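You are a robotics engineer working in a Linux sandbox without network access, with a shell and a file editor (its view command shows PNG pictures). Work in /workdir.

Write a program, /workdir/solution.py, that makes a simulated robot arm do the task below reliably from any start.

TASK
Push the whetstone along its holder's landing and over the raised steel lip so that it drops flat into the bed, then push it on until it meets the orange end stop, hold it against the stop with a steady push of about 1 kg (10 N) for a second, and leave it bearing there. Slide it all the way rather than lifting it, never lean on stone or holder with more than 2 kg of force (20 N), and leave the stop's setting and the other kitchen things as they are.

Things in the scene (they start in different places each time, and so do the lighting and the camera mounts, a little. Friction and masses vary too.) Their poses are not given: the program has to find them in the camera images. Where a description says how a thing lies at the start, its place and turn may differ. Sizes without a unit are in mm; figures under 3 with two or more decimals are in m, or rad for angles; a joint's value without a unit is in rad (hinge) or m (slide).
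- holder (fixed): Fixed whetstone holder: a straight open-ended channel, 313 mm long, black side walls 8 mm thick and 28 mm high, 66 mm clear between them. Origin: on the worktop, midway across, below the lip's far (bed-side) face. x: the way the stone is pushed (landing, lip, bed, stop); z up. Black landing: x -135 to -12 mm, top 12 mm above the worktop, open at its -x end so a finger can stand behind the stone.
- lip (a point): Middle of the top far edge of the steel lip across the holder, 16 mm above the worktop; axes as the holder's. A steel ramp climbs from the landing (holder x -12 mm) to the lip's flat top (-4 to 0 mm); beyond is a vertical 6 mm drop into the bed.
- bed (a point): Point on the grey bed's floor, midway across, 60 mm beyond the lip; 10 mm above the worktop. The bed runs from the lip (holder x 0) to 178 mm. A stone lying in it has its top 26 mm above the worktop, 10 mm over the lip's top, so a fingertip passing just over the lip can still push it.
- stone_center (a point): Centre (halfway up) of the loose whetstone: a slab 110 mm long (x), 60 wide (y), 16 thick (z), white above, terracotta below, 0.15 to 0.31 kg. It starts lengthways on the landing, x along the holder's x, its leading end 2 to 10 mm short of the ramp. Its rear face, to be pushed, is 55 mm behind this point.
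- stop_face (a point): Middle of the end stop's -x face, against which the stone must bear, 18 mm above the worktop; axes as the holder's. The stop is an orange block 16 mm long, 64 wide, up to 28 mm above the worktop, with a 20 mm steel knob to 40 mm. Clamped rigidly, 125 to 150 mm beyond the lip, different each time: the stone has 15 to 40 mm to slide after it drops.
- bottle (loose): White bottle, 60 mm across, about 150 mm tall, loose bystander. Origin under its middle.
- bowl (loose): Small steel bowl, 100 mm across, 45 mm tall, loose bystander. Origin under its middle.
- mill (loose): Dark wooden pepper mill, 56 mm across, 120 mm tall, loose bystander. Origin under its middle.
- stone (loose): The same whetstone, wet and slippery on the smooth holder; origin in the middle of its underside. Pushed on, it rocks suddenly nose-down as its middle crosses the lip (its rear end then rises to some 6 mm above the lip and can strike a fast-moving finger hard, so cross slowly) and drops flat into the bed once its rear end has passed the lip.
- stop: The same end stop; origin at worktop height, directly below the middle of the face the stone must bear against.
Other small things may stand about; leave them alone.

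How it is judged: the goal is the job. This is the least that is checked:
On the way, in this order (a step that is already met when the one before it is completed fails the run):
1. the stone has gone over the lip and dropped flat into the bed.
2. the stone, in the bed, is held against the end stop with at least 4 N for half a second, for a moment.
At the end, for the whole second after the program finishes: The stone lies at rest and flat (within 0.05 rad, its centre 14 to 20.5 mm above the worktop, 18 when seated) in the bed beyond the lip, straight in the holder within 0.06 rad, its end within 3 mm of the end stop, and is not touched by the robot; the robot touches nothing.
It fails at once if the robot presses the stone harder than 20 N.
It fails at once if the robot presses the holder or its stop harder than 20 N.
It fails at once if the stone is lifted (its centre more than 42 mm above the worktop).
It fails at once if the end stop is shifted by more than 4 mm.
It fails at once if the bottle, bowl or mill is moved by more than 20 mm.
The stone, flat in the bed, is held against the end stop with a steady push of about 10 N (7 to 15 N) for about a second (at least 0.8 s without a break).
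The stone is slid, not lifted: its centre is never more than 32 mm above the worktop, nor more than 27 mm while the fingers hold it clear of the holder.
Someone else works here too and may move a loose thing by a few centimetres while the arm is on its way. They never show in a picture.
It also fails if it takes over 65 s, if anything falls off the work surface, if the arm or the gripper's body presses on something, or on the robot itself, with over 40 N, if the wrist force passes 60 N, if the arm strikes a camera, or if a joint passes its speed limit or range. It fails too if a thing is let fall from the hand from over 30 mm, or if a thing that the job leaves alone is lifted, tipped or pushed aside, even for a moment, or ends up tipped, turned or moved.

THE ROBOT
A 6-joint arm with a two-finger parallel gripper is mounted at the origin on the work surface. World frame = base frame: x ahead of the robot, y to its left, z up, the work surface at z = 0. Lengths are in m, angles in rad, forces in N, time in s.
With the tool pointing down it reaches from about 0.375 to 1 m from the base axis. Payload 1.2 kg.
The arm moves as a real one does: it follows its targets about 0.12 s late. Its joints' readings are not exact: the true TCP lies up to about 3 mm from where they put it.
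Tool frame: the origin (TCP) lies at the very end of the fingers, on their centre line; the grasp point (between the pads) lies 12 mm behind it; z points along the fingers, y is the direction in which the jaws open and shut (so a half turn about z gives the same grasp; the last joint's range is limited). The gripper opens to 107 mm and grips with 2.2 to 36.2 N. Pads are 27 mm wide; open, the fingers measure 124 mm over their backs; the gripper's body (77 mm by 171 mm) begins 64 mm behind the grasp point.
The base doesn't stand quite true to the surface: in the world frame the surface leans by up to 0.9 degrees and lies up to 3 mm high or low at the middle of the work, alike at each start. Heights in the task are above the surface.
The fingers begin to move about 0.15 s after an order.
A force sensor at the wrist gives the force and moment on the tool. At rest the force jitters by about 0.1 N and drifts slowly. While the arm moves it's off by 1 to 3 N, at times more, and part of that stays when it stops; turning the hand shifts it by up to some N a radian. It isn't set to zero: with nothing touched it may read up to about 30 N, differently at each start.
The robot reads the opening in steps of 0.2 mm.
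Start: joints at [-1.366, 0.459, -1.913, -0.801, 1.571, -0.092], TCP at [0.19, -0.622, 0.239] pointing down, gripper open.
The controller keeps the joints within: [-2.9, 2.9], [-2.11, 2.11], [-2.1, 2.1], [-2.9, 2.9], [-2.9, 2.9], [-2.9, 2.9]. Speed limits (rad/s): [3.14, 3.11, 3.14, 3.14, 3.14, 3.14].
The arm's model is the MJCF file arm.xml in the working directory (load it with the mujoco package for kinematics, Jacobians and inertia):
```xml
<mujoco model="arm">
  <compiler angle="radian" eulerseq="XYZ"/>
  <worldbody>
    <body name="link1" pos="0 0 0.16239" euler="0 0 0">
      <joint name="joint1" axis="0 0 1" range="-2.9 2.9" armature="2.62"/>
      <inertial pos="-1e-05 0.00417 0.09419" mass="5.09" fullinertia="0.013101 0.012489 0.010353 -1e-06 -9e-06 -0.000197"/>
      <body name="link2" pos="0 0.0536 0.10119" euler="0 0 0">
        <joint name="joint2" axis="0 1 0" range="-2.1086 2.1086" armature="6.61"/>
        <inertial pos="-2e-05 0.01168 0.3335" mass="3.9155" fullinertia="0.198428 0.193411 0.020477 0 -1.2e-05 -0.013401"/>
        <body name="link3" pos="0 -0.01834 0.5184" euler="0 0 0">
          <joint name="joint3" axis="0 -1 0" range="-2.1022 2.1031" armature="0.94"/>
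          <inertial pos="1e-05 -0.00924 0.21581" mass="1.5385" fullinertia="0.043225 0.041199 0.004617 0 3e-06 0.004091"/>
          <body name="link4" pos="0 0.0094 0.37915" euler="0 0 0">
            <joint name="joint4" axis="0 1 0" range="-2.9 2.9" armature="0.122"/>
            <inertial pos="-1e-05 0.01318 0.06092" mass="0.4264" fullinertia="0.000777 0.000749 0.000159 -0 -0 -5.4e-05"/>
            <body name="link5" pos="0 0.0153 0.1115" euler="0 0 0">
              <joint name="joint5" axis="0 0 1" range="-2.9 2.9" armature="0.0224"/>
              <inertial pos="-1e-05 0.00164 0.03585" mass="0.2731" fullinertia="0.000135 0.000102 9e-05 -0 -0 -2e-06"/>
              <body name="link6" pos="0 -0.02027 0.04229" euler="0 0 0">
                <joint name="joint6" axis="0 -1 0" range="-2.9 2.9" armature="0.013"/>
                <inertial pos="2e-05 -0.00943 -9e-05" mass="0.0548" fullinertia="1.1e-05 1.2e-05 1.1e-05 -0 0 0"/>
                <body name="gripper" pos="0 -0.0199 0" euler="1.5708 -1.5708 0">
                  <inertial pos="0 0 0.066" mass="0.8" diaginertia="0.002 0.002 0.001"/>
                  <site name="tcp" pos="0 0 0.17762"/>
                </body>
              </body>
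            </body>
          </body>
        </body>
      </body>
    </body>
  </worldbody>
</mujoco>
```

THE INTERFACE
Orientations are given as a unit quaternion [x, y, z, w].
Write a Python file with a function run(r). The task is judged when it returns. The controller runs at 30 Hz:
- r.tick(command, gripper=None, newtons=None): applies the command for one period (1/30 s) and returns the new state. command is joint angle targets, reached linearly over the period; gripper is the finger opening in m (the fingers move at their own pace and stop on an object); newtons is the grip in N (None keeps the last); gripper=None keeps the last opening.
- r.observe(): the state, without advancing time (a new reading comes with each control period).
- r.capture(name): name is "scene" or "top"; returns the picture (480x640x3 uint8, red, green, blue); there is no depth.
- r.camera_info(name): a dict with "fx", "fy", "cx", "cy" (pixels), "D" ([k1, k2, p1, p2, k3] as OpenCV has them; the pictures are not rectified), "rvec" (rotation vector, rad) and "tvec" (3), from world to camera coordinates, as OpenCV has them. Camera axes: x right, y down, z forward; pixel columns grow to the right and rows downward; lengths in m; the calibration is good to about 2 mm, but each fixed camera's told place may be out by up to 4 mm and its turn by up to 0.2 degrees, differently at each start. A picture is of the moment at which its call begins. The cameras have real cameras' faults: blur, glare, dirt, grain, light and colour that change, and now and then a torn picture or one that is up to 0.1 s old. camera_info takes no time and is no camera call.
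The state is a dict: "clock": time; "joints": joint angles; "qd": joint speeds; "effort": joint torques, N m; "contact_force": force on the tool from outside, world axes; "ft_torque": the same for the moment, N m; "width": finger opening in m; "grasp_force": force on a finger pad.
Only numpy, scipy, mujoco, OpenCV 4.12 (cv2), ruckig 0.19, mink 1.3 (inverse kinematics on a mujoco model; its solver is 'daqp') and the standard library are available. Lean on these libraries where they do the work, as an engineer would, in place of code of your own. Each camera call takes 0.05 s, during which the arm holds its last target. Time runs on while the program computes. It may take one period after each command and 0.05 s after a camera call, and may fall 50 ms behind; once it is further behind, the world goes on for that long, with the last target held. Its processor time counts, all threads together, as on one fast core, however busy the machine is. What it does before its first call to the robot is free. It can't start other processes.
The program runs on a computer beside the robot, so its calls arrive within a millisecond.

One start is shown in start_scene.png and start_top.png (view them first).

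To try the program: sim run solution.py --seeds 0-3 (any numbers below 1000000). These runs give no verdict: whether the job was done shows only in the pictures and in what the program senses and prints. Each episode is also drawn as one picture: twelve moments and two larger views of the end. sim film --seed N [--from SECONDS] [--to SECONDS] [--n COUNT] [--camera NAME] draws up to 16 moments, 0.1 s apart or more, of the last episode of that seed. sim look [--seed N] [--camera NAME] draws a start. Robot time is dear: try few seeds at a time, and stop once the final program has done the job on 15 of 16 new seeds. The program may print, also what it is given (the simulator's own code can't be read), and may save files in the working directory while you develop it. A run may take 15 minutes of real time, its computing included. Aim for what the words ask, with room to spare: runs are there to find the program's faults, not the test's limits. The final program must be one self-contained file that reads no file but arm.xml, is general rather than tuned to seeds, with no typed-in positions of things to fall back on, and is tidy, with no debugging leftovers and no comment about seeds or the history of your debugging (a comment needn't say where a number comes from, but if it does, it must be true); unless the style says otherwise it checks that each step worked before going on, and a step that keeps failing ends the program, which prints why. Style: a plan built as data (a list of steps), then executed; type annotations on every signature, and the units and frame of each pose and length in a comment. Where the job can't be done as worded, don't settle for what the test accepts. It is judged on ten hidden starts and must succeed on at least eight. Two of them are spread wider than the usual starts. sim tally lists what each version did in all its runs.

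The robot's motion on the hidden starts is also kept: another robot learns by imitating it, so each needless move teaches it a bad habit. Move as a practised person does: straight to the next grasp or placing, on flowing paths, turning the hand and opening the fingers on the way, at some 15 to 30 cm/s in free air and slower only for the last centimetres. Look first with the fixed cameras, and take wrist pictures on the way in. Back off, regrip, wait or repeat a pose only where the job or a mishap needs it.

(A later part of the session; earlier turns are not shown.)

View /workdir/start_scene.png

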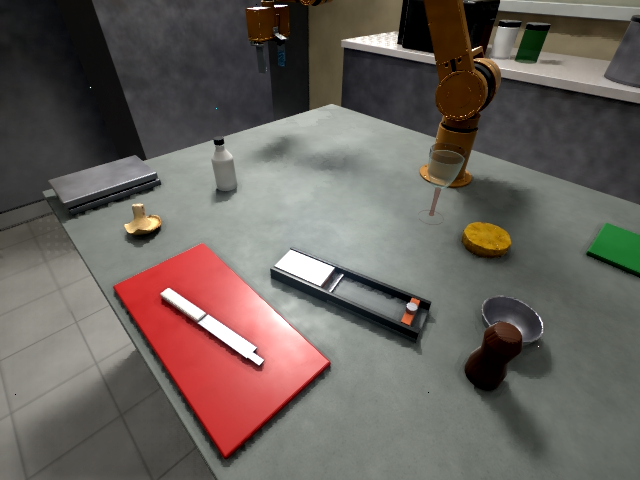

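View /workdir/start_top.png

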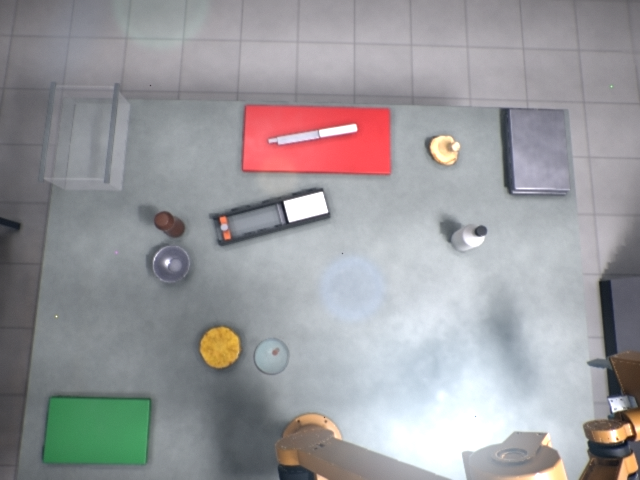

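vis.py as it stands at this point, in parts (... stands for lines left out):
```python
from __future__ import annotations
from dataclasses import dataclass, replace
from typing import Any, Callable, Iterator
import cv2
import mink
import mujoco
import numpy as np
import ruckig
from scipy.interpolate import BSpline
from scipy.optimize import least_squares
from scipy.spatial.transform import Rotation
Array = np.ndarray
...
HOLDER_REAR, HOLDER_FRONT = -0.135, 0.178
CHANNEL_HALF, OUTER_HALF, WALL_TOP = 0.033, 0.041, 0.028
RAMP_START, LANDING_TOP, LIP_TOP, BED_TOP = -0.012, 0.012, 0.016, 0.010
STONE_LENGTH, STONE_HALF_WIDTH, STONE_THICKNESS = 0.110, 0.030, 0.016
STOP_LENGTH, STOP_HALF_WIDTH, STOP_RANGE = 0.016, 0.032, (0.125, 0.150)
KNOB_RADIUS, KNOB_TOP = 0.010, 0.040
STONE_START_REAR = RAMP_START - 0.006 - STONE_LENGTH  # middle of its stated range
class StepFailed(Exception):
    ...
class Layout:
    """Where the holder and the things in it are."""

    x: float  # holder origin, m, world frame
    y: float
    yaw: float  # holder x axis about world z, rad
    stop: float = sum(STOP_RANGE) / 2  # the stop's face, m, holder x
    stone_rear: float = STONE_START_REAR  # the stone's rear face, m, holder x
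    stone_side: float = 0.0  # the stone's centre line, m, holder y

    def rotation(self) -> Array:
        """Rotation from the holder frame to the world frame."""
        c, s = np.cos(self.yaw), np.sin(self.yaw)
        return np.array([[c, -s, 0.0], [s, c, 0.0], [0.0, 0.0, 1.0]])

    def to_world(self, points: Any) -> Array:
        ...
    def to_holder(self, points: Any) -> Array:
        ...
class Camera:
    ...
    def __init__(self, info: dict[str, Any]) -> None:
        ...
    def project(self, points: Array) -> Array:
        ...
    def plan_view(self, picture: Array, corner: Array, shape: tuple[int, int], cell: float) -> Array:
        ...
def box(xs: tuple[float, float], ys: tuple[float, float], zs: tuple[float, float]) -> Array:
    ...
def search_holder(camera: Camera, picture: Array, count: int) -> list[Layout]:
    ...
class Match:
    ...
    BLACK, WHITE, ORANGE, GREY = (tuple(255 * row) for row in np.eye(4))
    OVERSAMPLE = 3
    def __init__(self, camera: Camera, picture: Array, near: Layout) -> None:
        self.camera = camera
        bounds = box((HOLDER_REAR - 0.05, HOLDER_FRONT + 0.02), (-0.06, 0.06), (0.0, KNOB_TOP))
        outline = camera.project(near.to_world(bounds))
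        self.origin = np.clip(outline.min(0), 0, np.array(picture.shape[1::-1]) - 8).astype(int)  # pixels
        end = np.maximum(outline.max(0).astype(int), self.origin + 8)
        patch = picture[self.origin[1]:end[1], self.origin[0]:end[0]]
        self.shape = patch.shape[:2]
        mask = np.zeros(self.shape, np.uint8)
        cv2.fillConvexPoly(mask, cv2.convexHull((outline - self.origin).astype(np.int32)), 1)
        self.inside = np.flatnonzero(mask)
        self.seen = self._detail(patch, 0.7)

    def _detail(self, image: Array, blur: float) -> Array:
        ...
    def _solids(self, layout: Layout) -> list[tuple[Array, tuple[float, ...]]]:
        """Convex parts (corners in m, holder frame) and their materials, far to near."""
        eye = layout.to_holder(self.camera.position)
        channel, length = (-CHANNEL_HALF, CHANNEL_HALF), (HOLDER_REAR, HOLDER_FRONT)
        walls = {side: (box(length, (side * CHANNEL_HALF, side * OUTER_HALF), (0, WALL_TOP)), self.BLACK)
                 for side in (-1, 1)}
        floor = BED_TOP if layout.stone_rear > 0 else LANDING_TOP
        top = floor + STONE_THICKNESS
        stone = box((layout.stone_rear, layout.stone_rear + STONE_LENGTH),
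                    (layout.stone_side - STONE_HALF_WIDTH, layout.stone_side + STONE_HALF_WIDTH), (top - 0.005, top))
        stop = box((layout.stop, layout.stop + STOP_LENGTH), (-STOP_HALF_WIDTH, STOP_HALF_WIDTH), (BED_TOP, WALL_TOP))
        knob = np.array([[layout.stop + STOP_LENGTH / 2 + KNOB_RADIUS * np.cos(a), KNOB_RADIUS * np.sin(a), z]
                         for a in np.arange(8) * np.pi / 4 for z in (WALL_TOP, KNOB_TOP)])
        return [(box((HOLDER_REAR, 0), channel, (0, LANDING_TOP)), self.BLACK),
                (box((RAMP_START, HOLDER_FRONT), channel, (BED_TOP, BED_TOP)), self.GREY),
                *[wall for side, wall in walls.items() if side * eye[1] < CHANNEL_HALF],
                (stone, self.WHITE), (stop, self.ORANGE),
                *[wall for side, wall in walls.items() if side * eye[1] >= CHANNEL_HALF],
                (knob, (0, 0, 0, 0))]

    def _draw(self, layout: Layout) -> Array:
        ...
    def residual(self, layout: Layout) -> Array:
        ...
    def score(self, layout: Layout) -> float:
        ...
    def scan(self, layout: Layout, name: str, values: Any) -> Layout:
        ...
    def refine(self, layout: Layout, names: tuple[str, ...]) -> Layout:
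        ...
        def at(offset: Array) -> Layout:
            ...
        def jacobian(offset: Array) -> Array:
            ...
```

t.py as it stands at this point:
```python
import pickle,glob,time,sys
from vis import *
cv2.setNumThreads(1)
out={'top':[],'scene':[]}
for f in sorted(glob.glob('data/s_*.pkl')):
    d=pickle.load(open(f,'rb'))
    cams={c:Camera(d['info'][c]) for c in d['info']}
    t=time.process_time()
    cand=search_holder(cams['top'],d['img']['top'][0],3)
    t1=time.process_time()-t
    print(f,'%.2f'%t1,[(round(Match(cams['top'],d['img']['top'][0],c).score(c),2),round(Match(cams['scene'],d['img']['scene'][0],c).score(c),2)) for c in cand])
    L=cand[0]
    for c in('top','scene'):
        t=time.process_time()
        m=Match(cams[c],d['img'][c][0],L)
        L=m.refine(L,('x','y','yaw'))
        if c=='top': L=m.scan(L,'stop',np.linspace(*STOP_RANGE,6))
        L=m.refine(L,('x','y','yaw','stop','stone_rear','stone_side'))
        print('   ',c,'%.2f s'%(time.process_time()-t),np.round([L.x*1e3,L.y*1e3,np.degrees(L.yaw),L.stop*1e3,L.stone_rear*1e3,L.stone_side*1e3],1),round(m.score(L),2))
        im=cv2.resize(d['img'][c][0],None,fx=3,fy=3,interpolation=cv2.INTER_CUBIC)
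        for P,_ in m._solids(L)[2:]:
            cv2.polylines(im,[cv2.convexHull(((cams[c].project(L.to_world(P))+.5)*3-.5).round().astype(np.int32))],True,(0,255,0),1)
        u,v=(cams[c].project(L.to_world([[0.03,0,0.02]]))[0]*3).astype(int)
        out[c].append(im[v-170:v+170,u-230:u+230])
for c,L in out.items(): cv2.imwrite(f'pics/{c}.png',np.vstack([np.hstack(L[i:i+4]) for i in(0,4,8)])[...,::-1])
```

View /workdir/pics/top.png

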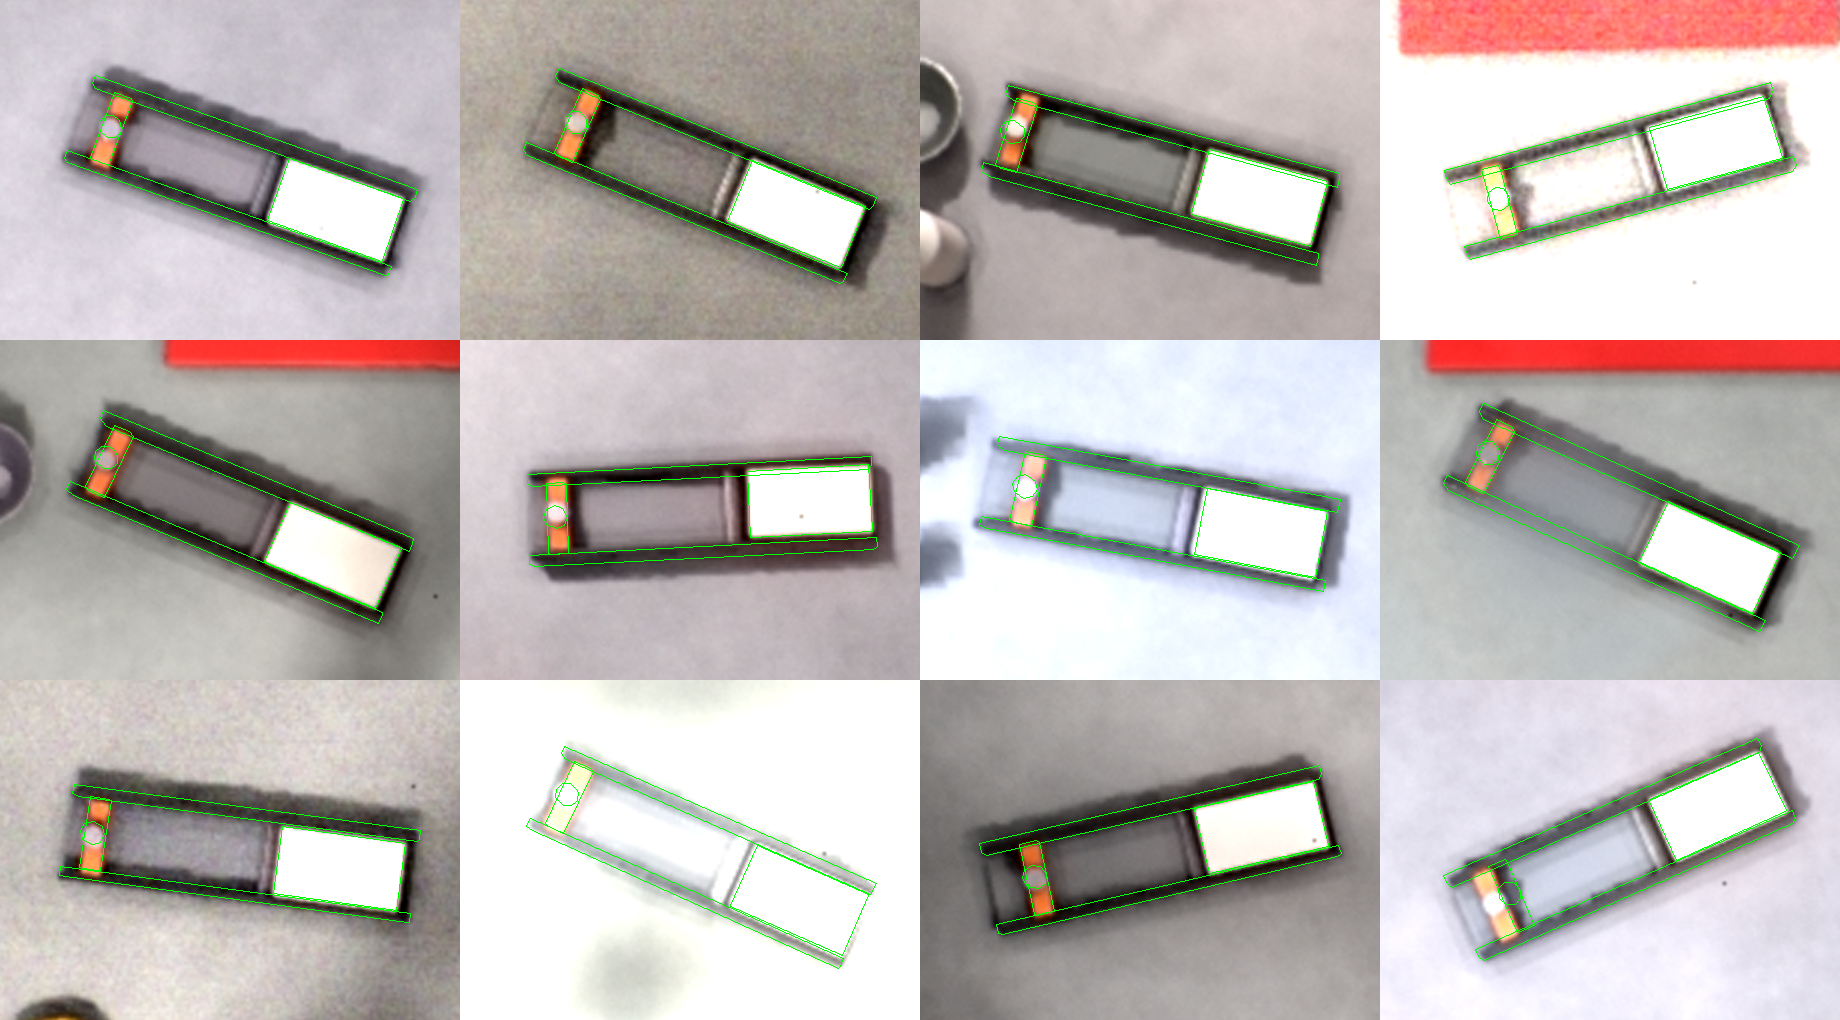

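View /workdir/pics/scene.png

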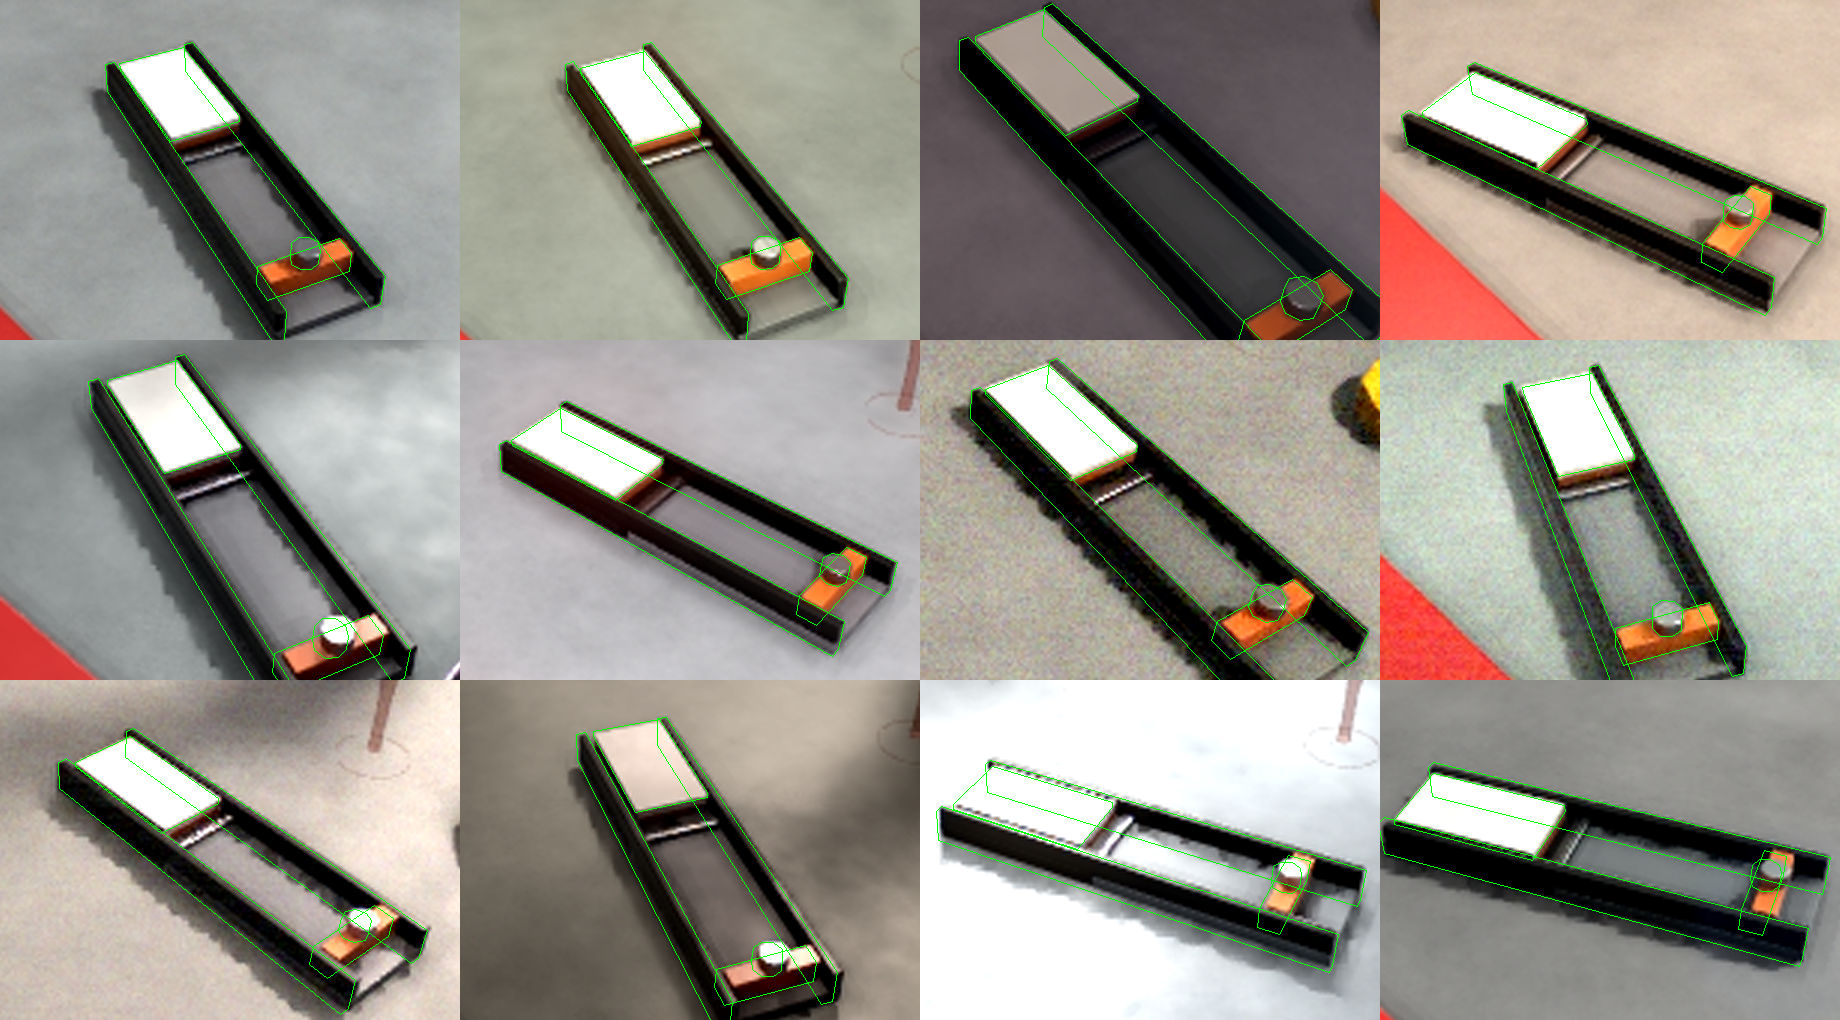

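```bash
cd /workdir; python - <<'E'
s=open('vis.py').read()
s=s.replace("""        self.seen = self._detail(patch, 0.7)
""","""        red, green, blue = np.sqrt(patch + 10.0).transpose(2, 0, 1)  # the root tells black from shadow
        self.seen = self._detail(np.dstack([(red + green + blue) / 3, red - blue]), 0.7)
""")
s=s.replace("""        return [(box((HOLDER_REAR, 0), channel, (0, LANDING_TOP)), self.BLACK),
                (box((RAMP_START, HOLDER_FRONT), channel, (BED_TOP, BED_TOP)), self.GREY),
                *[wall for side, wall in walls.items() if side * eye[1] < CHANNEL_HALF],
""","""        return [(box((HOLDER_REAR, 0), channel, (0, LANDING_TOP)), self.BLACK),
                *[wall for side, wall in walls.items() if side * eye[1] < CHANNEL_HALF],
                (box((RAMP_START, HOLDER_FRONT), channel, (BED_TOP, BED_TOP)), self.GREY),
""")
s=s.replace("""    stone_side: float = 0.0  # the stone's centre line, m, holder y
""","")
s=s.replace("""        stone = box((layout.stone_rear, layout.stone_rear + STONE_LENGTH),
                    (layout.stone_side - STONE_HALF_WIDTH, layout.stone_side + STONE_HALF_WIDTH), (top - 0.005, top))
""","""        stone = box((layout.stone_rear, layout.stone_rear + STONE_LENGTH),
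                    (-STONE_HALF_WIDTH, STONE_HALF_WIDTH), (top - 0.005, top))
""")
open('vis.py','w').write(s)
t=open('t.py').read().replace(",'stone_side'","").replace(",L.stone_side*1e3",",*(L.to_world([L.stop,0,0])[:2]*1e3),*(L.to_world([L.stone_rear,0,0])[:2]*1e3)").replace("cv2.setNum","np.set_printoptions(suppress=True,linewidth=200);cv2.setNum")
open('t.py','w').write(t)
import pickle,glob,cv2,numpy as np
L=[]
for f in sorted(glob.glob('data/s_*.pkl'))[:8]:
    d=pickle.load(open(f,'rb'));L.append(cv2.resize(np.mean(d['img']['scene'],0).astype('uint8')[0:100,200:310],None,fx=4,fy=4,interpolation=cv2.INTER_CUBIC))
cv2.imwrite('pics/g.png',np.vstack([np.hstack(L[:4]),np.hstack(L[4:])])[...,::-1])
import mujoco
m=mujoco.MjModel.from_xml_path('arm.xml');D=mujoco.MjData(m);D.qpos[:]=[-1.366, 0.459, -1.913, -0.801, 1.571, -0.092];mujoco.mj_forward(m,D);print(D.site_xpos,D.site_xmat.reshape(3,3).round(3))
E
OMP_NUM_THREADS=1 python t.py
```

View /workdir/pics/g.png

```text
[[ 0.19038132 -0.62152334  0.23819889]] [[ 0.292 -0.956  0.   ]
 [-0.956 -0.292  0.   ]
 [-0.    -0.    -1.   ]]
data/s_08b5c3.pkl 0.08 [(0.62, 0.51), (0.3, 0.09), (0.61, 0.48)]
    top 0.10 s [ 521.1  -18.6   71.5  138.1 -126.1  564.9  112.3  481.1 -138.2] 0.72
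    scene 0.07 s [ 520.8  -13.    71.6  134.6 -129.1  563.4  114.7  480.  -135.4] 0.7
data/s_0c0596.pkl 0.06 [(0.72, 0.45), (0.29, 0.18), (0.57, 0.24)]
    top 0.06 s [ 508.9   15.5   68.9  137.4 -124.1  558.4  143.7  464.2 -100.2] 0.82
    scene 0.06 s [ 506.9   22.2   68.3  131.3 -124.   555.4  144.2  461.   -93.1] 0.77
data/s_19aef8.pkl 0.05 [(0.54, 0.52), (0.3, 0.16), (0.53, 0.47)]
    top 0.05 s [ 529.9  152.    76.9  150.2 -126.5  564.   298.3  501.1   28.8] 0.63
    scene 0.17 s [ 533.   156.4   75.3  144.4 -130.2  569.7  296.1  500.    30.5] 0.78
data/s_1f8578.pkl 0.06 [(0.53, 0.57), (0.44, 0.17), (0.29, 0.09)]
    top 0.07 s [ 619.   -17.8  104.1  128.4 -124.6  587.6  106.7  649.4 -138.6] 0.79
    scene 0.07 s [ 613.3  -14.   103.6  125.5 -123.7  583.9  108.   642.4 -134.3] 0.75
data/s_266889.pkl 0.05 [(0.68, 0.4), (0.41, 0.13), (0.65, 0.38)]
    top 0.05 s [ 569.   110.    67.6  147.3 -127.2  625.1  246.3  520.6   -7.6] 0.79
    scene 0.08 s [ 570.3  111.1   67.1  147.  -130.5  627.4  246.5  519.6   -9.2] 0.48
data/s_46c69b.pkl 0.06 [(0.49, 0.38), (0.35, 0.29), (0.66, 0.46)]
    top 0.06 s [ 489.6   27.2   95.1  144.2 -131.8  476.8  170.9  501.3 -104. ] 0.61
    scene 0.08 s [ 491.7   29.8   94.   143.  -130.3  481.8  172.5  500.7 -100.2] 0.8
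data/s_5c3599.pkl 0.06 [(0.53, 0.41), (0.33, 0.08), (0.42, 0.28)]
    top 0.08 s [ 492.8  130.6   78.5  136.1 -124.7  519.9  263.9  468.     8.4] 0.73
    scene 0.10 s [ 495.1  136.9   78.1  126.4 -130.3  521.3  260.6  468.2    9.5] 0.66
data/s_7651ce.pkl 0.06 [(0.7, 0.05), (0.68, 0.08), (0.1, 0.02)]
    top 0.07 s [ 583.    11.9   64.6  143.6 -122.9  644.6  141.6  530.3  -99.1] 0.75
    scene 0.11 s [ 575.1   11.2   64.3  137.3 -126.3  634.6  134.9  520.4 -102.6] 0.57
data/s_99de46.pkl 0.06 [(0.42, 0.48), (0.29, 0.18), (0.17, 0.13)]
    top 0.07 s [ 441.    63.    82.9  144.9 -123.   459.   206.8  425.7  -59. ] 0.65
    scene 0.08 s [ 444.5   65.4   82.1  141.9 -125.4  464.   206.   427.4  -58.8] 0.61
data/s_ad1876.pkl 0.06 [(0.48, 0.23), (0.48, 0.1), (0.15, 0.03)]
    top 0.09 s [ 487.6   46.4   65.4  147.9 -132.7  549.2  180.9  432.3  -74.2] 0.72
    scene 0.06 s [ 490.9   42.7   64.3  147.9 -132.7  555.1  176.   433.3  -76.8] 0.43
data/s_c1158e.pkl 0.06 [(0.69, 0.39), (0.32, 0.13), (0.56, 0.07)]
    top 0.06 s [ 494.5   42.7  104.5  127.1 -126.4  462.6  165.8  526.1  -79.7] 0.79
    scene 0.10 s [ 500.2   44.1  103.9  125.8 -125.   470.   166.3  530.1  -77.3] 0.61
data/s_f632fe.pkl 0.06 [(0.53, 0.22), (0.23, 0.11), (0.45, 0.1)]
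    top 0.07 s [ 541.7   17.3  113.   138.9 -129.6  487.3  145.2  592.3 -102. ] 0.7
    scene 0.08 s [ 548.3   13.1  112.3  137.5 -127.7  496.2  140.4  596.6 -105. ] 0.78
```

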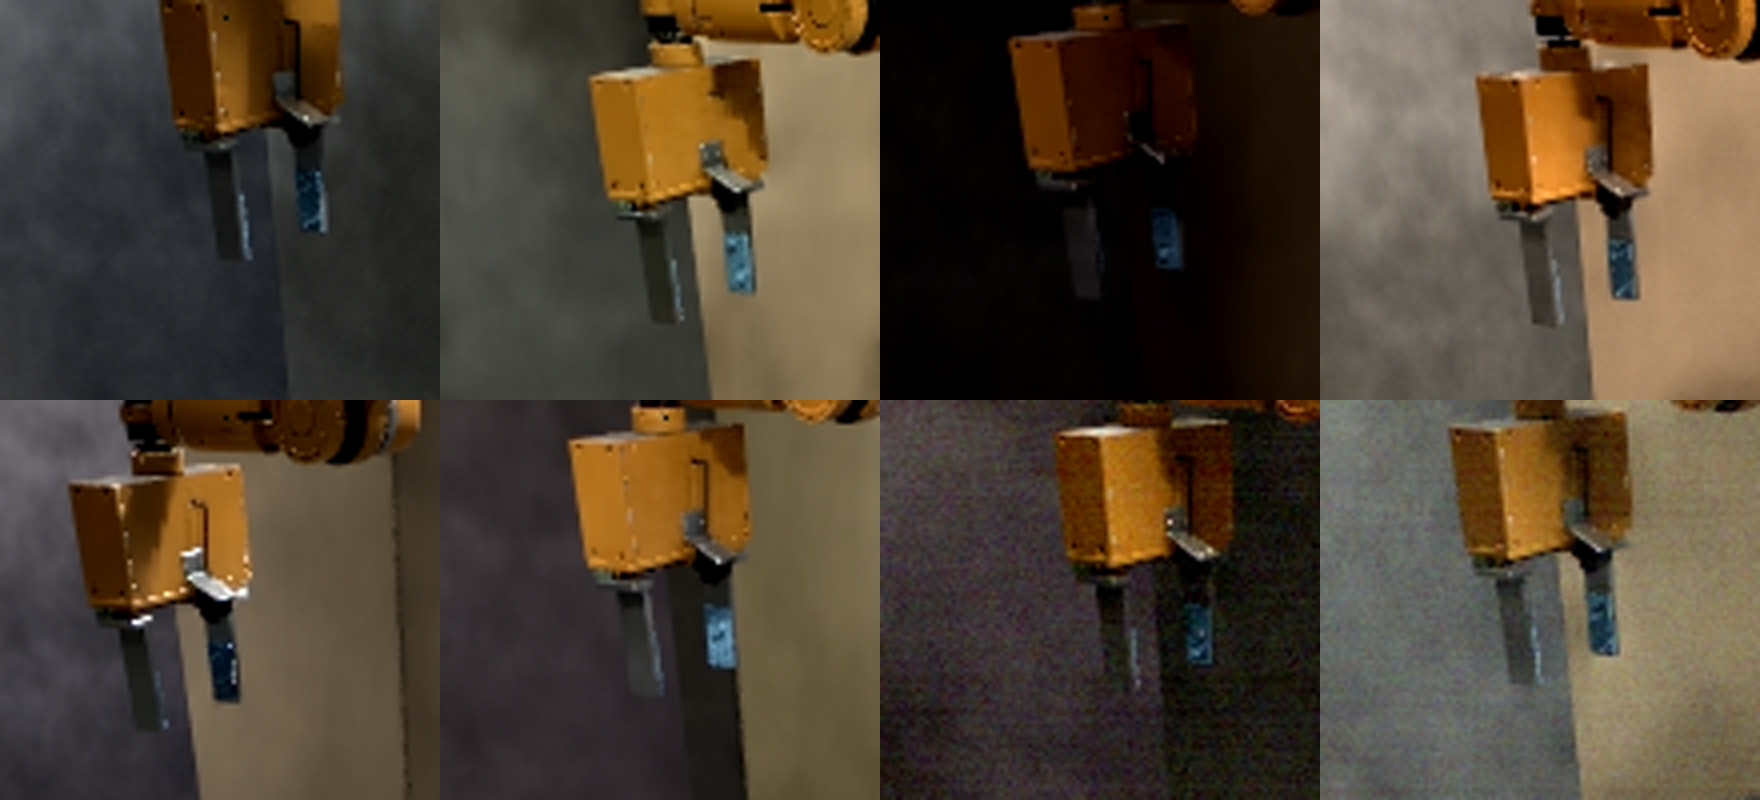

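```bash
cd /workdir; cat > arm_part.py <<'E'


# ---------------------------------------------------------------------------
# Arm
# ---------------------------------------------------------------------------
PERIOD = 1 / 30  # s


class Arm:
    """Streams fingers-down TCP targets to the robot."""

    def __init__(self, robot: Any) -> None:
        self.robot = robot
        model = mujoco.MjModel.from_xml_path("arm.xml")
        self.solver, self.measured = mink.Configuration(model), mink.Configuration(model)
        self.task = mink.FrameTask("tcp", "site", position_cost=1.0, orientation_cost=0.3)
        self.limits = [mink.ConfigurationLimit(model)]
        self.state = robot.observe()
        self.solver.update(np.array(self.state["joints"]))
        pose = self.solver.get_transform_frame_to_world("tcp", "site").as_matrix()
        self.target = pose[:3, 3].copy()  # TCP target, m, world frame
        self.yaw = float(np.arctan2(pose[1, 0], pose[0, 0]))  # tool x axis about world z, rad

    def command(self, position: Array, yaw: float, opening: float | None = None) -> None:
        """One period toward `position` (m, world frame), `yaw` (rad) and finger `opening` (m)."""
        down = mink.SO3.from_z_radians(yaw) @ mink.SO3.from_x_radians(np.pi)
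        self.task.set_target(mink.SE3.from_rotation_and_translation(down, position))
        for _ in range(3):
            speeds = mink.solve_ik(self.solver, [self.task], PERIOD, "daqp", damping=1e-9, limits=self.limits)
            self.solver.integrate_inplace(speeds, PERIOD)
        if np.linalg.norm(self.task.compute_error(self.solver)) > 0.002:
            raise StepFailed("the path leaves the arm's reach")
        self.target, self.yaw = np.array(position), yaw
        self.state = self.robot.tick(self.solver.q, gripper=opening)

    def tcp(self) -> Array:
        """The TCP as the joint readings put it (m, world frame)."""
        self.measured.update(np.array(self.state["joints"]))
        return self.measured.get_transform_frame_to_world("tcp", "site").translation()
E
cat vis.py arm_part.py > exp1.py; cat >> exp1.py <<'E'
import pickle
def run(r):
    cams={c:Camera(r.camera_info(c)) for c in('top','scene')}
    im={c:r.capture(c) for c in cams}
    L=search_holder(cams['top'],im['top'],1)[0];Ls=[]
    for c in cams:
        m=Match(cams[c],im[c],L);L=m.refine(L,('x','y','yaw'));L=m.scan(L,'stop',np.linspace(*STOP_RANGE,6));L=m.refine(L,('x','y','yaw','stop','stone_rear'));Ls.append(L)
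    L=Layout(*np.mean([list(l.__dict__.values()) for l in Ls],0));print(L)
    a=Arm(r);log=[];yaw=L.yaw-np.pi
    def cmd(p,y,tag):
        a.command(p,y,0.0);s=a.state
        log.append([s['clock'],tag,*L.to_holder(p),*L.to_holder(a.tcp()),*(s['contact_force']@L.rotation()),*(s['ft_torque']@L.rotation()),s['width'],*s['effort']])
    def go(p,T,tag):
        p0=a.target.copy();y0=a.yaw;p=L.to_world(p)
        for u in np.linspace(0,1,int(T*30)+1)[1:]:
            s=u**3*(10-15*u+6*u*u);cmd(p0+(p-p0)*s,y0+(yaw-y0)*s,tag)
    F=lambda:a.state['contact_force']@L.rotation()
    def creep(v,ax,thr,n,tag):
        fs=[]
        for i in range(n):
            cmd(a.target+L.rotation()@v/30,yaw,tag);fs.append(F()[ax])
            if i>10 and abs(fs[-1]-np.mean(fs[7:10]))>thr:break
        for i in range(20):cmd(a.target,yaw,tag+.5)
        print(tag,a.tcp(),L.to_holder(a.tcp()))
        return L.to_holder(a.tcp())
    go([-.16,0,.21],3,0);go([-.16,0,.008],1.5,1)
    p=creep(np.array([0,0,-.004]),2,3,120,2)
    z=p[2]
    go([-.16,0,z+.02],.6,3);go([-.10,0,z+.02],2,4)
    p=creep(np.array([0,0,-.004]),2,3,100,5);z=p[2]-.012
    go([-.10,0,z+.02],.6,6)
    creep(np.array([.015,0,0]),0,6,int((L.stop-.1235-.012+.10)/.015*30),7)
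    creep(np.array([.004,0,0]),0,6,200,8)
    p=L.to_holder(a.target)
    go(p-[.006,0,0],.8,9);go(p+[-.01,0,.08],1,10)
    pickle.dump((L,np.array(log)),open('data/exp_%d.pkl'%(L.x*1e4),'wb'))
E
sim run exp1.py --seeds 0-1; cat > pl.py <<'E'
import numpy as np,cv2
def plot(panels,t,fn,W=1800,H=230):
    ims=[]
    for name,ys in panels:
        im=np.full((H,W,3),255,np.uint8);ys=np.array(ys);lo,hi=ys.min()-1e-6,ys.max()+1e-6
        X=lambda t_:60+(t_-t[0])/(t[-1]-t[0])*(W-70);Y=lambda y:H-15-(y-lo)/(hi-lo)*(H-30)
        for k in range(int(t[0])+1,int(t[-1])+1):cv2.line(im,(int(X(k)),0),(int(X(k)),H),(225,)*3);cv2.putText(im,str(k),(int(X(k)),H-2),0,.4,(0,0,0))
        for y in np.linspace(lo,hi,6):cv2.line(im,(60,int(Y(y))),(W,int(Y(y))),(225,)*3);cv2.putText(im,'%.1f'%y,(2,int(Y(y))),0,.45,(0,0,0))
        for y,c in zip(ys,[(0,0,255),(0,150,0),(255,0,0),(0,0,0)]):cv2.polylines(im,[np.c_[X(t),Y(y)].astype(np.int32)],False,c,1,cv2.LINE_AA)
        cv2.putText(im,name,(70,14),0,.5,(0,0,0));ims.append(im)
    cv2.imwrite(fn,np.vstack(ims))
E
python - <<'E'
import glob,pickle,sys
sys.path.insert(0,'.')
from pl import *
class U(pickle.Unpickler):
    def find_class(s,m,n):
        if n=='Layout':
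            import vis;return vis.Layout
        return super().find_class(m,n)
for i,f in enumerate(sorted(glob.glob('data/exp_*'))):
    L,g=U(open(f,'rb')).load()
    plot([('F',(g[:,8:11]-g[0,8:11]).T),('x',g[:,[2,5]].T.clip(-.17,1)*1e3),('z',g[:,[4,7]].T.clip(-1,.03)*1e3),('err',(g[:,2:5]-g[:,5:8]).T.clip(-.003,.003)*1e3),('M',(g[:,11:14]-g[0,11:14]).T)],g[:,0],f'pics/e{i}.png')
E
ls pics data
```

```text
seed 0: stopped at 1.44 s: the program stopped with an error, or used up its computing time (1.44 s, 0.34 s of it while the program computed)
  peaks (forces smoothed over 0.04 s; joint_speed as a share of its limit): {'wrist_N': 0.31, 'joint_speed': 0.21}
  printed:
    Traceback (most recent call last):
      File "/workdir/exp1.py", line 272, in run
        go([-.16,0,.21],3,0);go([-.16,0,.008],1.5,1)
        ~~^^^^^^^^^^^^^^^^^^
      File "/workdir/exp1.py", line 262, in go
        s=u**3*(10-15*u+6*u*u);cmd(p0+(p-p0)*s,y0+(yaw-y0)*s,tag)
                               ~~~^^^^^^^^^^^^^^^^^^^^^^^^^^^^^^^
      File "/workdir/exp1.py", line 257, in cmd
        a.command(p,y,0.0);s=a.state
        ~~~~~~~~~^^^^^^^^^
      File "/workdir/exp1.py", line 239, in command
        raise StepFailed("the path leaves the arm's reach")
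    program.StepFailed: the path leaves the arm's reach
    Layout(x=np.float64(0.5787873157584504), y=np.float64(0.010877054569817527), yaw=np.float64(1.1249857525544904), stop=np.float64(0.1413754587993752), stone_rear=np.float64(-0.12420458591222461))
seed 1: stopped at 1.34 s: the program stopped with an error, or used up its computing time (1.34 s, 0.17 s of it while the program computed)
  peaks (forces smoothed over 0.04 s; joint_speed as a share of its limit): {'wrist_N': 0.35, 'joint_speed': 0.14}
  printed:
    Traceback (most recent call last):
      File "/workdir/exp1.py", line 272, in run
        go([-.16,0,.21],3,0);go([-.16,0,.008],1.5,1)
        ~~^^^^^^^^^^^^^^^^^^
      File "/workdir/exp1.py", line 262, in go
        s=u**3*(10-15*u+6*u*u);cmd(p0+(p-p0)*s,y0+(yaw-y0)*s,tag)
                               ~~~^^^^^^^^^^^^^^^^^^^^^^^^^^^^^^^
      File "/workdir/exp1.py", line 257, in cmd
        a.command(p,y,0.0);s=a.state
        ~~~~~~~~~^^^^^^^^^
      File "/workdir/exp1.py", line 239, in command
        raise StepFailed("the path leaves the arm's reach")
    program.StepFailed: the path leaves the arm's reach
    Layout(x=np.float64(0.5451982165443283), y=np.float64(0.014604451592224798), yaw=np.float64(1.9648873693173958), stop=np.float64(0.13872835436719264), stone_rear=np.float64(-0.12810508382890867))
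seed 0 drawn, picture: /workdir/pics/film_14_0.png
seed 1 drawn, picture: /workdir/pics/film_14_1.png
2 run
data:
s_08b5c3.pkl
s_0c0596.pkl
s_19aef8.pkl
s_1f8578.pkl
s_266889.pkl
s_46c69b.pkl
s_5c3599.pkl
s_7651ce.pkl
s_99de46.pkl
s_ad1876.pkl
s_c1158e.pkl
s_f632fe.pkl

pics:
F.png
S.png
T.png
film_14_0.png
film_14_1.png
g.png
look_1.png
look_2.png
look_3.png
scene.png
top.png
```

```bash
cd /workdir; cat > arm_part.py <<'E'


# ---------------------------------------------------------------------------
# Arm
# ---------------------------------------------------------------------------
PERIOD = 1 / 30  # s


class Kinematics:
    """Forward and inverse kinematics of the TCP, fingers down."""

    def __init__(self) -> None:
        model = mujoco.MjModel.from_xml_path("arm.xml")
        model.jnt_range[:] += [0.03, -0.03]  # rad, kept clear of the joints' limits
        self.configuration = mink.Configuration(model)
        self.task = mink.FrameTask("tcp", "site", position_cost=1.0, orientation_cost=0.02)
        self.limits = [mink.ConfigurationLimit(model)]

    def pose(self, joints: Array) -> Array:
        """The TCP's 4x4 pose (m, world frame) at `joints` (rad)."""
        self.configuration.update(np.asarray(joints))
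        return self.configuration.get_transform_frame_to_world("tcp", "site").as_matrix()

    def solve(self, position: Array, yaw: float, guess: Array) -> Array | None:
        """Joints (rad) near `guess` that put the TCP at `position` (m, world frame) with its
        x axis at `yaw` (rad, about world z), or None if there are none."""
        down = mink.SO3.from_z_radians(yaw) @ mink.SO3.from_x_radians(np.pi)
        self.task.set_target(mink.SE3.from_rotation_and_translation(down, position))
        self.configuration.update(np.asarray(guess))
        for _ in range(40):
            change = mink.solve_ik(self.configuration, [self.task], 1.0, "daqp", damping=1e-7, limits=self.limits)
            size = np.abs(change).max()
            self.configuration.integrate_inplace(change / max(1.0, size / 0.3), 1.0)
            if size < 1e-4:
                break
        error = self.task.compute_error(self.configuration)
        reached = np.linalg.norm(error[:3]) < 0.001 and np.linalg.norm(error[3:]) < 0.08  # m, rad
        return self.configuration.q if reached else None
E
cat vis.py arm_part.py > k.py; cat >> k.py <<'E'
np.set_printoptions(precision=2,suppress=True,linewidth=200)
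K=Kinematics();q0=np.array([-1.366, 0.459, -1.913, -0.801, 1.571, -0.092])
import time
for r in (.36,.4,.5,.58,.6,.62,.7,.72,.74):
  for yaw in(-np.pi/2,np.pi/2):
    t=time.time();print(r,yaw,K.solve(np.array([r,0,.02]),yaw,np.array([0,.9,-1.9,-1.2,1.57,0])),K.solve(np.array([r,0,.02]),yaw,np.array([0,1.,-1.5,2.2,-1.57,0])),time.time()-t)
E
python k.py
```

```text
0.36 -1.5707963267948966 None [-0.17  0.87 -1.97  1.88 -1.57 -1.74] 0.002391338348388672
0.36 1.5707963267948966 None [-0.17  0.87 -1.97  1.88 -1.57  1.4 ] 0.001855611801147461
0.4 -1.5707963267948966 None [-0.15  0.89 -1.85  1.96 -1.57 -1.72] 0.0016901493072509766
0.4 1.5707963267948966 None [-0.15  0.89 -1.85  1.96 -1.57  1.42] 0.0016298294067382812
0.5 -1.5707963267948966 None [-0.12  0.99 -1.54  2.18 -1.57 -1.69] 0.0013742446899414062
0.5 1.5707963267948966 None [-0.12  0.99 -1.54  2.18 -1.57  1.45] 0.001329660415649414
0.58 -1.5707963267948966 None [-0.1   1.09 -1.26  2.37 -1.57 -1.67] 0.0012171268463134766
0.58 1.5707963267948966 None [-0.1   1.09 -1.26  2.37 -1.57  1.47] 0.001191854476928711
0.6 -1.5707963267948966 None [-0.1   1.12 -1.17  2.42 -1.57 -1.67] 0.001224517822265625
0.6 1.5707963267948966 None [-0.1   1.12 -1.17  2.42 -1.57  1.47] 0.0011556148529052734
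0.62 -1.5707963267948966 [-0.1   0.83 -2.07 -1.29  1.57  1.48] [-0.1   1.15 -1.09  2.47 -1.57 -1.67] 0.0011134147644042969
0.62 1.5707963267948966 [-0.1   0.83 -2.07 -1.29  1.57 -1.67] [-0.1   1.15 -1.09  2.47 -1.57  1.47] 0.0011718273162841797
0.7 -1.5707963267948966 [-0.09  0.89 -1.87 -1.19  1.57  1.49] [-0.09  1.33 -0.65  2.73 -1.57 -1.66] 0.001491546630859375
0.7 1.5707963267948966 [-0.09  0.89 -1.87 -1.19  1.57 -1.66] [-0.09  1.33 -0.65  2.73 -1.57  1.49] 0.001130819320678711
0.72 -1.5707963267948966 [-0.08  0.91 -1.81 -1.15  1.57  1.49] [-0.08  1.4  -0.49  2.83 -1.57 -1.65] 0.0011205673217773438
0.72 1.5707963267948966 [-0.08  0.91 -1.81 -1.15  1.57 -1.65] [-0.08  1.4  -0.49  2.83 -1.57  1.49] 0.0011997222900390625
0.74 -1.5707963267948966 [-0.08  0.92 -1.75 -1.1   1.57  1.49] [-0.08  1.44 -0.36  2.87 -1.57 -1.65] 0.0011208057403564453
0.74 1.5707963267948966 [-0.08  0.92 -1.75 -1.1   1.57 -1.65] [-0.08  1.44 -0.36  2.87 -1.57  1.49] 0.0011210441589355469
```

```bash
cd /workdir; cat vis.py arm_part.py > k.py; cat >> k.py <<'E'
np.set_printoptions(precision=3,suppress=True,linewidth=200)
K=Kinematics();q0=np.array([-1.366, 0.459, -1.913, -0.801, 1.571, -0.092])
pts=np.vstack([box((-.014,.014),(-.062,.062),(0,0)),box((-.09,.04),(-.086,.086),(-.076,-.17))])
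for (x,y,yaw) in[(.44,.06,83),(.62,-.02,104),(.49,.04,65),(.53,.15,76),(.55,.01,113),(.42,-.05,60)]:
  L=Layout(x,y,np.radians(yaw))
  for turn in(-np.pi,0):
    ty=L.yaw+turn
    qe=K.solve(L.to_world([-.16,0,.07]),ty,np.array([0,1.,-1.5,2.2,-1.57,0]))
    qa=K.solve(L.to_world([-.16,0,.13]),ty,qe)
    qh=qe+.35*np.array([0,-1,0,1,0,0])
    C=np.array([q0,q0+(qh-q0)*.5,qh,qa,qe])
    sp=BSpline([0,0,0,0,.5,1,1,1,1],C,3)
    T=np.array([K.pose(q) for q in sp(np.linspace(0,1,60))])
    P=T[:,:3,3];R=Rotation.from_matrix(T[:,:3,:3])
    W=np.einsum('nij,kj->nki',T[:,:3,:3],pts)+P[:,None]
    d=np.linalg.norm(W[...,:2]-P[-1,:2],axis=2)
    print(x,y,yaw,turn,'len %.2f rot %.2f'%(np.linalg.norm(np.diff(P,axis=0),axis=1).sum(),(R[1:]*R[:-1].inv()).magnitude().sum()),'minz far',[W[...,2][d>k].min().round(3) for k in(.13,.16,.2)],qe)
  print(P[::6].T)
E
python k.py
```

```text
0.44 0.06 83 -3.141592653589793 len 0.88 rot 6.02 minz far [np.float64(0.176), np.float64(0.178), np.float64(0.184)] [-0.37   0.835 -1.759  2.118 -1.571 -1.819]
0.44 0.06 83 0 len 0.88 rot 4.43 minz far [np.float64(0.184), np.float64(0.184), np.float64(0.184)] [-0.37   0.835 -1.759  2.118 -1.571  1.323]
[[ 0.19   0.136  0.21   0.331  0.396  0.413  0.415  0.416  0.419  0.421]
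 [-0.622 -0.491 -0.497 -0.451 -0.345 -0.241 -0.168 -0.126 -0.106 -0.1  ]
 [ 0.238  0.255  0.314  0.281  0.231  0.202  0.185  0.165  0.136  0.101]]
0.62 -0.02 104 -3.141592653589793 len 1.02 rot 6.28 minz far [np.float64(0.205), np.float64(0.205), np.float64(0.205)] [-0.348  1.219 -0.772  2.722 -1.571 -2.163]
0.62 -0.02 104 0 len 1.02 rot 4.54 minz far [np.float64(0.196), np.float64(0.196), np.float64(0.196)] [-0.348  1.219 -0.772  2.722 -1.571  0.978]
[[ 0.19   0.18   0.31   0.48   0.579  0.62   0.637  0.648  0.655  0.659]
 [-0.622 -0.568 -0.605 -0.563 -0.45  -0.336 -0.254 -0.206 -0.183 -0.176]
 [ 0.238  0.276  0.354  0.334  0.289  0.258  0.23   0.195  0.151  0.104]]
0.49 0.04 65 -3.141592653589793 len 0.87 rot 5.80 minz far [np.float64(0.174), np.float64(0.177), np.float64(0.183)] [-0.382  0.838 -1.749  2.125 -1.571 -1.516]
0.49 0.04 65 0 len 0.87 rot 4.36 minz far [np.float64(0.18), np.float64(0.183), np.float64(0.183)] [-0.382  0.838 -1.749  2.125 -1.571  1.625]
[[ 0.19   0.135  0.208  0.329  0.395  0.413  0.416  0.418  0.42   0.423]
 [-0.622 -0.492 -0.499 -0.455 -0.35  -0.247 -0.174 -0.132 -0.112 -0.106]
 [ 0.238  0.255  0.315  0.282  0.232  0.203  0.186  0.165  0.136  0.101]]
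0.53 0.15 76 -3.141592653589793 len 0.98 rot 5.92 minz far [np.float64(0.185), np.float64(0.188), np.float64(0.192)] [-0.133  0.901 -1.572  2.239 -1.571 -1.459]
0.53 0.15 76 0 len 0.98 rot 4.48 minz far [np.float64(0.185), np.float64(0.185), np.float64(0.185)] [-0.133  0.901 -1.572  2.239 -1.571  1.682]
[[ 0.19   0.176  0.289  0.431  0.496  0.504  0.496  0.491  0.49   0.492]
 [-0.622 -0.496 -0.489 -0.414 -0.283 -0.165 -0.084 -0.036 -0.014 -0.006]
 [ 0.238  0.26   0.323  0.293  0.245  0.215  0.196  0.172  0.14   0.102]]
0.55 0.01 113 -3.141592653589793 len 0.99 rot 6.39 minz far [np.float64(0.203), np.float64(0.203), np.float64(0.203)] [-0.316  1.103 -1.054  2.556 -1.571 -2.288]
0.55 0.01 113 0 len 0.99 rot 4.60 minz far [np.float64(0.193), np.float64(0.193), np.float64(0.193)] [-0.316  1.103 -1.054  2.556 -1.571  0.853]
[[ 0.19   0.173  0.295  0.455  0.547  0.582  0.595  0.603  0.609  0.612]
 [-0.622 -0.545 -0.572 -0.525 -0.409 -0.296 -0.215 -0.168 -0.145 -0.138]
 [ 0.238  0.271  0.345  0.321  0.276  0.245  0.22   0.188  0.148  0.104]]
0.42 -0.05 60 -3.141592653589793 len 0.79 rot 5.76 minz far [np.float64(0.167), np.float64(0.17), np.float64(0.177)] [-0.661  0.793 -1.888  2.032 -1.571 -1.708]
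0.42 -0.05 60 0 len 0.79 rot 4.26 minz far [np.float64(0.174), np.float64(0.182), np.float64(0.182)] [-0.661  0.793 -1.888  2.032 -1.571  1.433]
[[ 0.19   0.092  0.126  0.221  0.284  0.311  0.323  0.331  0.337  0.34 ]
 [-0.622 -0.49  -0.504 -0.485 -0.402 -0.313 -0.248 -0.211 -0.194 -0.189]
 [ 0.238  0.251  0.307  0.272  0.221  0.193  0.177  0.16   0.134  0.1  ]]
```

```bash
cd /workdir; cat vis.py arm_part.py > exp1.py; cat >> exp1.py <<'E'
import pickle
def run(r):
    K=Kinematics()
    cams={c:Camera(r.camera_info(c)) for c in('top','scene')}
    im={c:r.capture(c) for c in cams}
    L=search_holder(cams['top'],im['top'],1)[0];Ls=[]
    for c in cams:
        m=Match(cams[c],im[c],L);L=m.refine(L,('x','y','yaw'));L=m.scan(L,'stop',np.linspace(*STOP_RANGE,6));L=m.refine(L,('x','y','yaw','stop','stone_rear'));Ls.append(L)
    L=Layout(*np.mean([list(l.__dict__.values()) for l in Ls],0));print(L)
    class a: state=r.observe();q=np.array(state['joints']);target=None
    log=[];yaw=L.yaw;pics=[]
    tcp=lambda:K.pose(a.state['joints'])[:3,3]
    def cq(q,tag):
        a.q=q;a.target=K.pose(q)[:3,3];s=a.state=r.tick(q,gripper=0.0)
        log.append([s['clock'],tag,*L.to_holder(a.target),*L.to_holder(tcp()),*(s['contact_force']@L.rotation()),*(s['ft_torque']@L.rotation()),s['width'],*s['effort'],*s['qd']])
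    def cmd(p,tag):
        cq(K.solve(p,yaw,a.q),tag);a.target=p
    def go(p,T,tag):
        p0=a.target.copy();p=L.to_world(p)
        for u in np.linspace(0,1,int(T*30)+1)[1:]:
            s=u**3*(10-15*u+6*u*u);cmd(p0+(p-p0)*s,tag)
    F=lambda:a.state['contact_force']@L.rotation()
    def creep(v,ax,thr,n,tag,hold=20):
        fs=[]
        for i in range(n):
            cmd(a.target+L.rotation()@v/30,tag);fs.append(F()[ax])
            if i>12 and abs(fs[-1]-np.mean(fs[9:12]))>thr:break
        for i in range(hold):cmd(a.target,tag+.5)
        print(tag,tcp(),L.to_holder(tcp()))
        return L.to_holder(tcp())
    qe=K.solve(L.to_world([-.165,0,.07]),yaw,np.array([0,1.,-1.5,2.2,-1.57,1.4]))
    qa=K.solve(L.to_world([-.165,0,.15]),yaw,qe);qh=qe+.4*np.array([0,-1,0,1,0,0])
    sp=BSpline([0,0,0,0,.5,1,1,1,1],np.array([a.q,(a.q+qh)/2,qh,qa,qe]),3)
    for u in np.linspace(0,1,135):cq(sp(u*u*(3-2*u)),0)
    pics.append([r.capture(c) for c in cams])
    go([-.165,0,.010],1.,1)
    p=creep(np.array([0,0,-.004]),2,3,130,2)
    z=p[2]
    go([-.165,0,z+.02],.6,3);go([-.10,0,z+.02],2,4)
    p=creep(np.array([0,0,-.004]),2,3,100,5);z=p[2]-.012
    go([-.10,0,z+.02],.6,6)
    creep(np.array([.015,0,0]),0,6,int((L.stop-.1235-.012+.10)/.015*30),7,0)
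    creep(np.array([.004,0,0]),0,6,200,8)
    p=L.to_holder(a.target)
    go(p-[.006,0,0],.8,9);go(p+[-.02,0,.08],1,10)
    pics.append([r.capture(c) for c in cams])
    pickle.dump((L.__dict__,np.array(log),pics),open('data/exp_%d.pkl'%(L.x*1e4),'wb'))
E
sim run exp1.py --seeds 0-1; cat > pe.py <<'E'
import glob,pickle,sys
from pl import *
for i,f in enumerate(sorted(glob.glob('data/exp_*'))):
    L,g,pics=pickle.load(open(f,'rb'))
    g=g[120:]
    plot([('F',(g[:,8:11]-g[0,8:11]).T),('x',g[:,[2,5]].T.clip(-.17,1)*1e3),('z',g[:,[4,7]].T.clip(-1,.03)*1e3),('err',(g[:,2:5]-g[:,5:8]).T.clip(-.003,.003)*1e3),('M',(g[:,11:14]-g[0,11:14]).T)],g[:,0],f'pics/e{i}.png')
    cv2.imwrite(f'pics/p{i}.png',np.vstack([np.hstack(p) for p in pics])[...,::-1])
E
python pe.py
```

```text
seed 0: ran (29.79 s, 0.19 s of it while the program computed)
  peaks (forces smoothed over 0.04 s; joint_speed as a share of its limit): {'wrist_N': 7.56, 'joint_speed': 0.59}
  printed:
    Layout(x=np.float64(0.5787873157584504), y=np.float64(0.010877054569817527), yaw=np.float64(1.1249857525544904), stop=np.float64(0.1413754587993752), stone_rear=np.float64(-0.12420458591222461))
    2 [ 0.50762708 -0.13798458  0.00098553] [-1.64995652e-01  1.75836400e-05  9.85529905e-04]
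    5 [ 0.53567092 -0.07936099  0.01266844] [-1.00009638e-01 -7.41839119e-06  1.26684397e-02]
    7 [0.58047299 0.01437036 0.02067393] [ 3.87872072e-03 -1.46398822e-05  2.06739251e-02]
    8 [0.58714973 0.02792368 0.02072028] [ 0.0189863  -0.00019476  0.02072028]
seed 1: ran (28.54 s, 0.17 s of it while the program computed)
  peaks (forces smoothed over 0.04 s; joint_speed as a share of its limit): {'wrist_N': 7.83, 'joint_speed': 0.63}
  printed:
    Layout(x=np.float64(0.5451982165443283), y=np.float64(0.014604451592224798), yaw=np.float64(1.9648873693173958), stop=np.float64(0.13872835436719264), stone_rear=np.float64(-0.12810508382890867))
    2 [ 6.08561373e-01 -1.37740168e-01  4.90010591e-04] [-1.64996280e-01 -1.04933778e-05  4.90010591e-04]
    5 [ 0.58358884 -0.07767115  0.01237205] [-9.99431191e-02 -1.68541915e-05  1.23720466e-02]
    7 [0.54464986 0.01589355 0.02034865] [1.40083397e-03 1.13523962e-05 2.03486483e-02]
    8 [0.54078759 0.0253723  0.02040946] [ 1.16359913e-02 -6.19891618e-05  2.04094624e-02]
seed 0 drawn, picture: /workdir/pics/film_16_0.png
seed 1 drawn, picture: /workdir/pics/film_16_1.png
2 run
```

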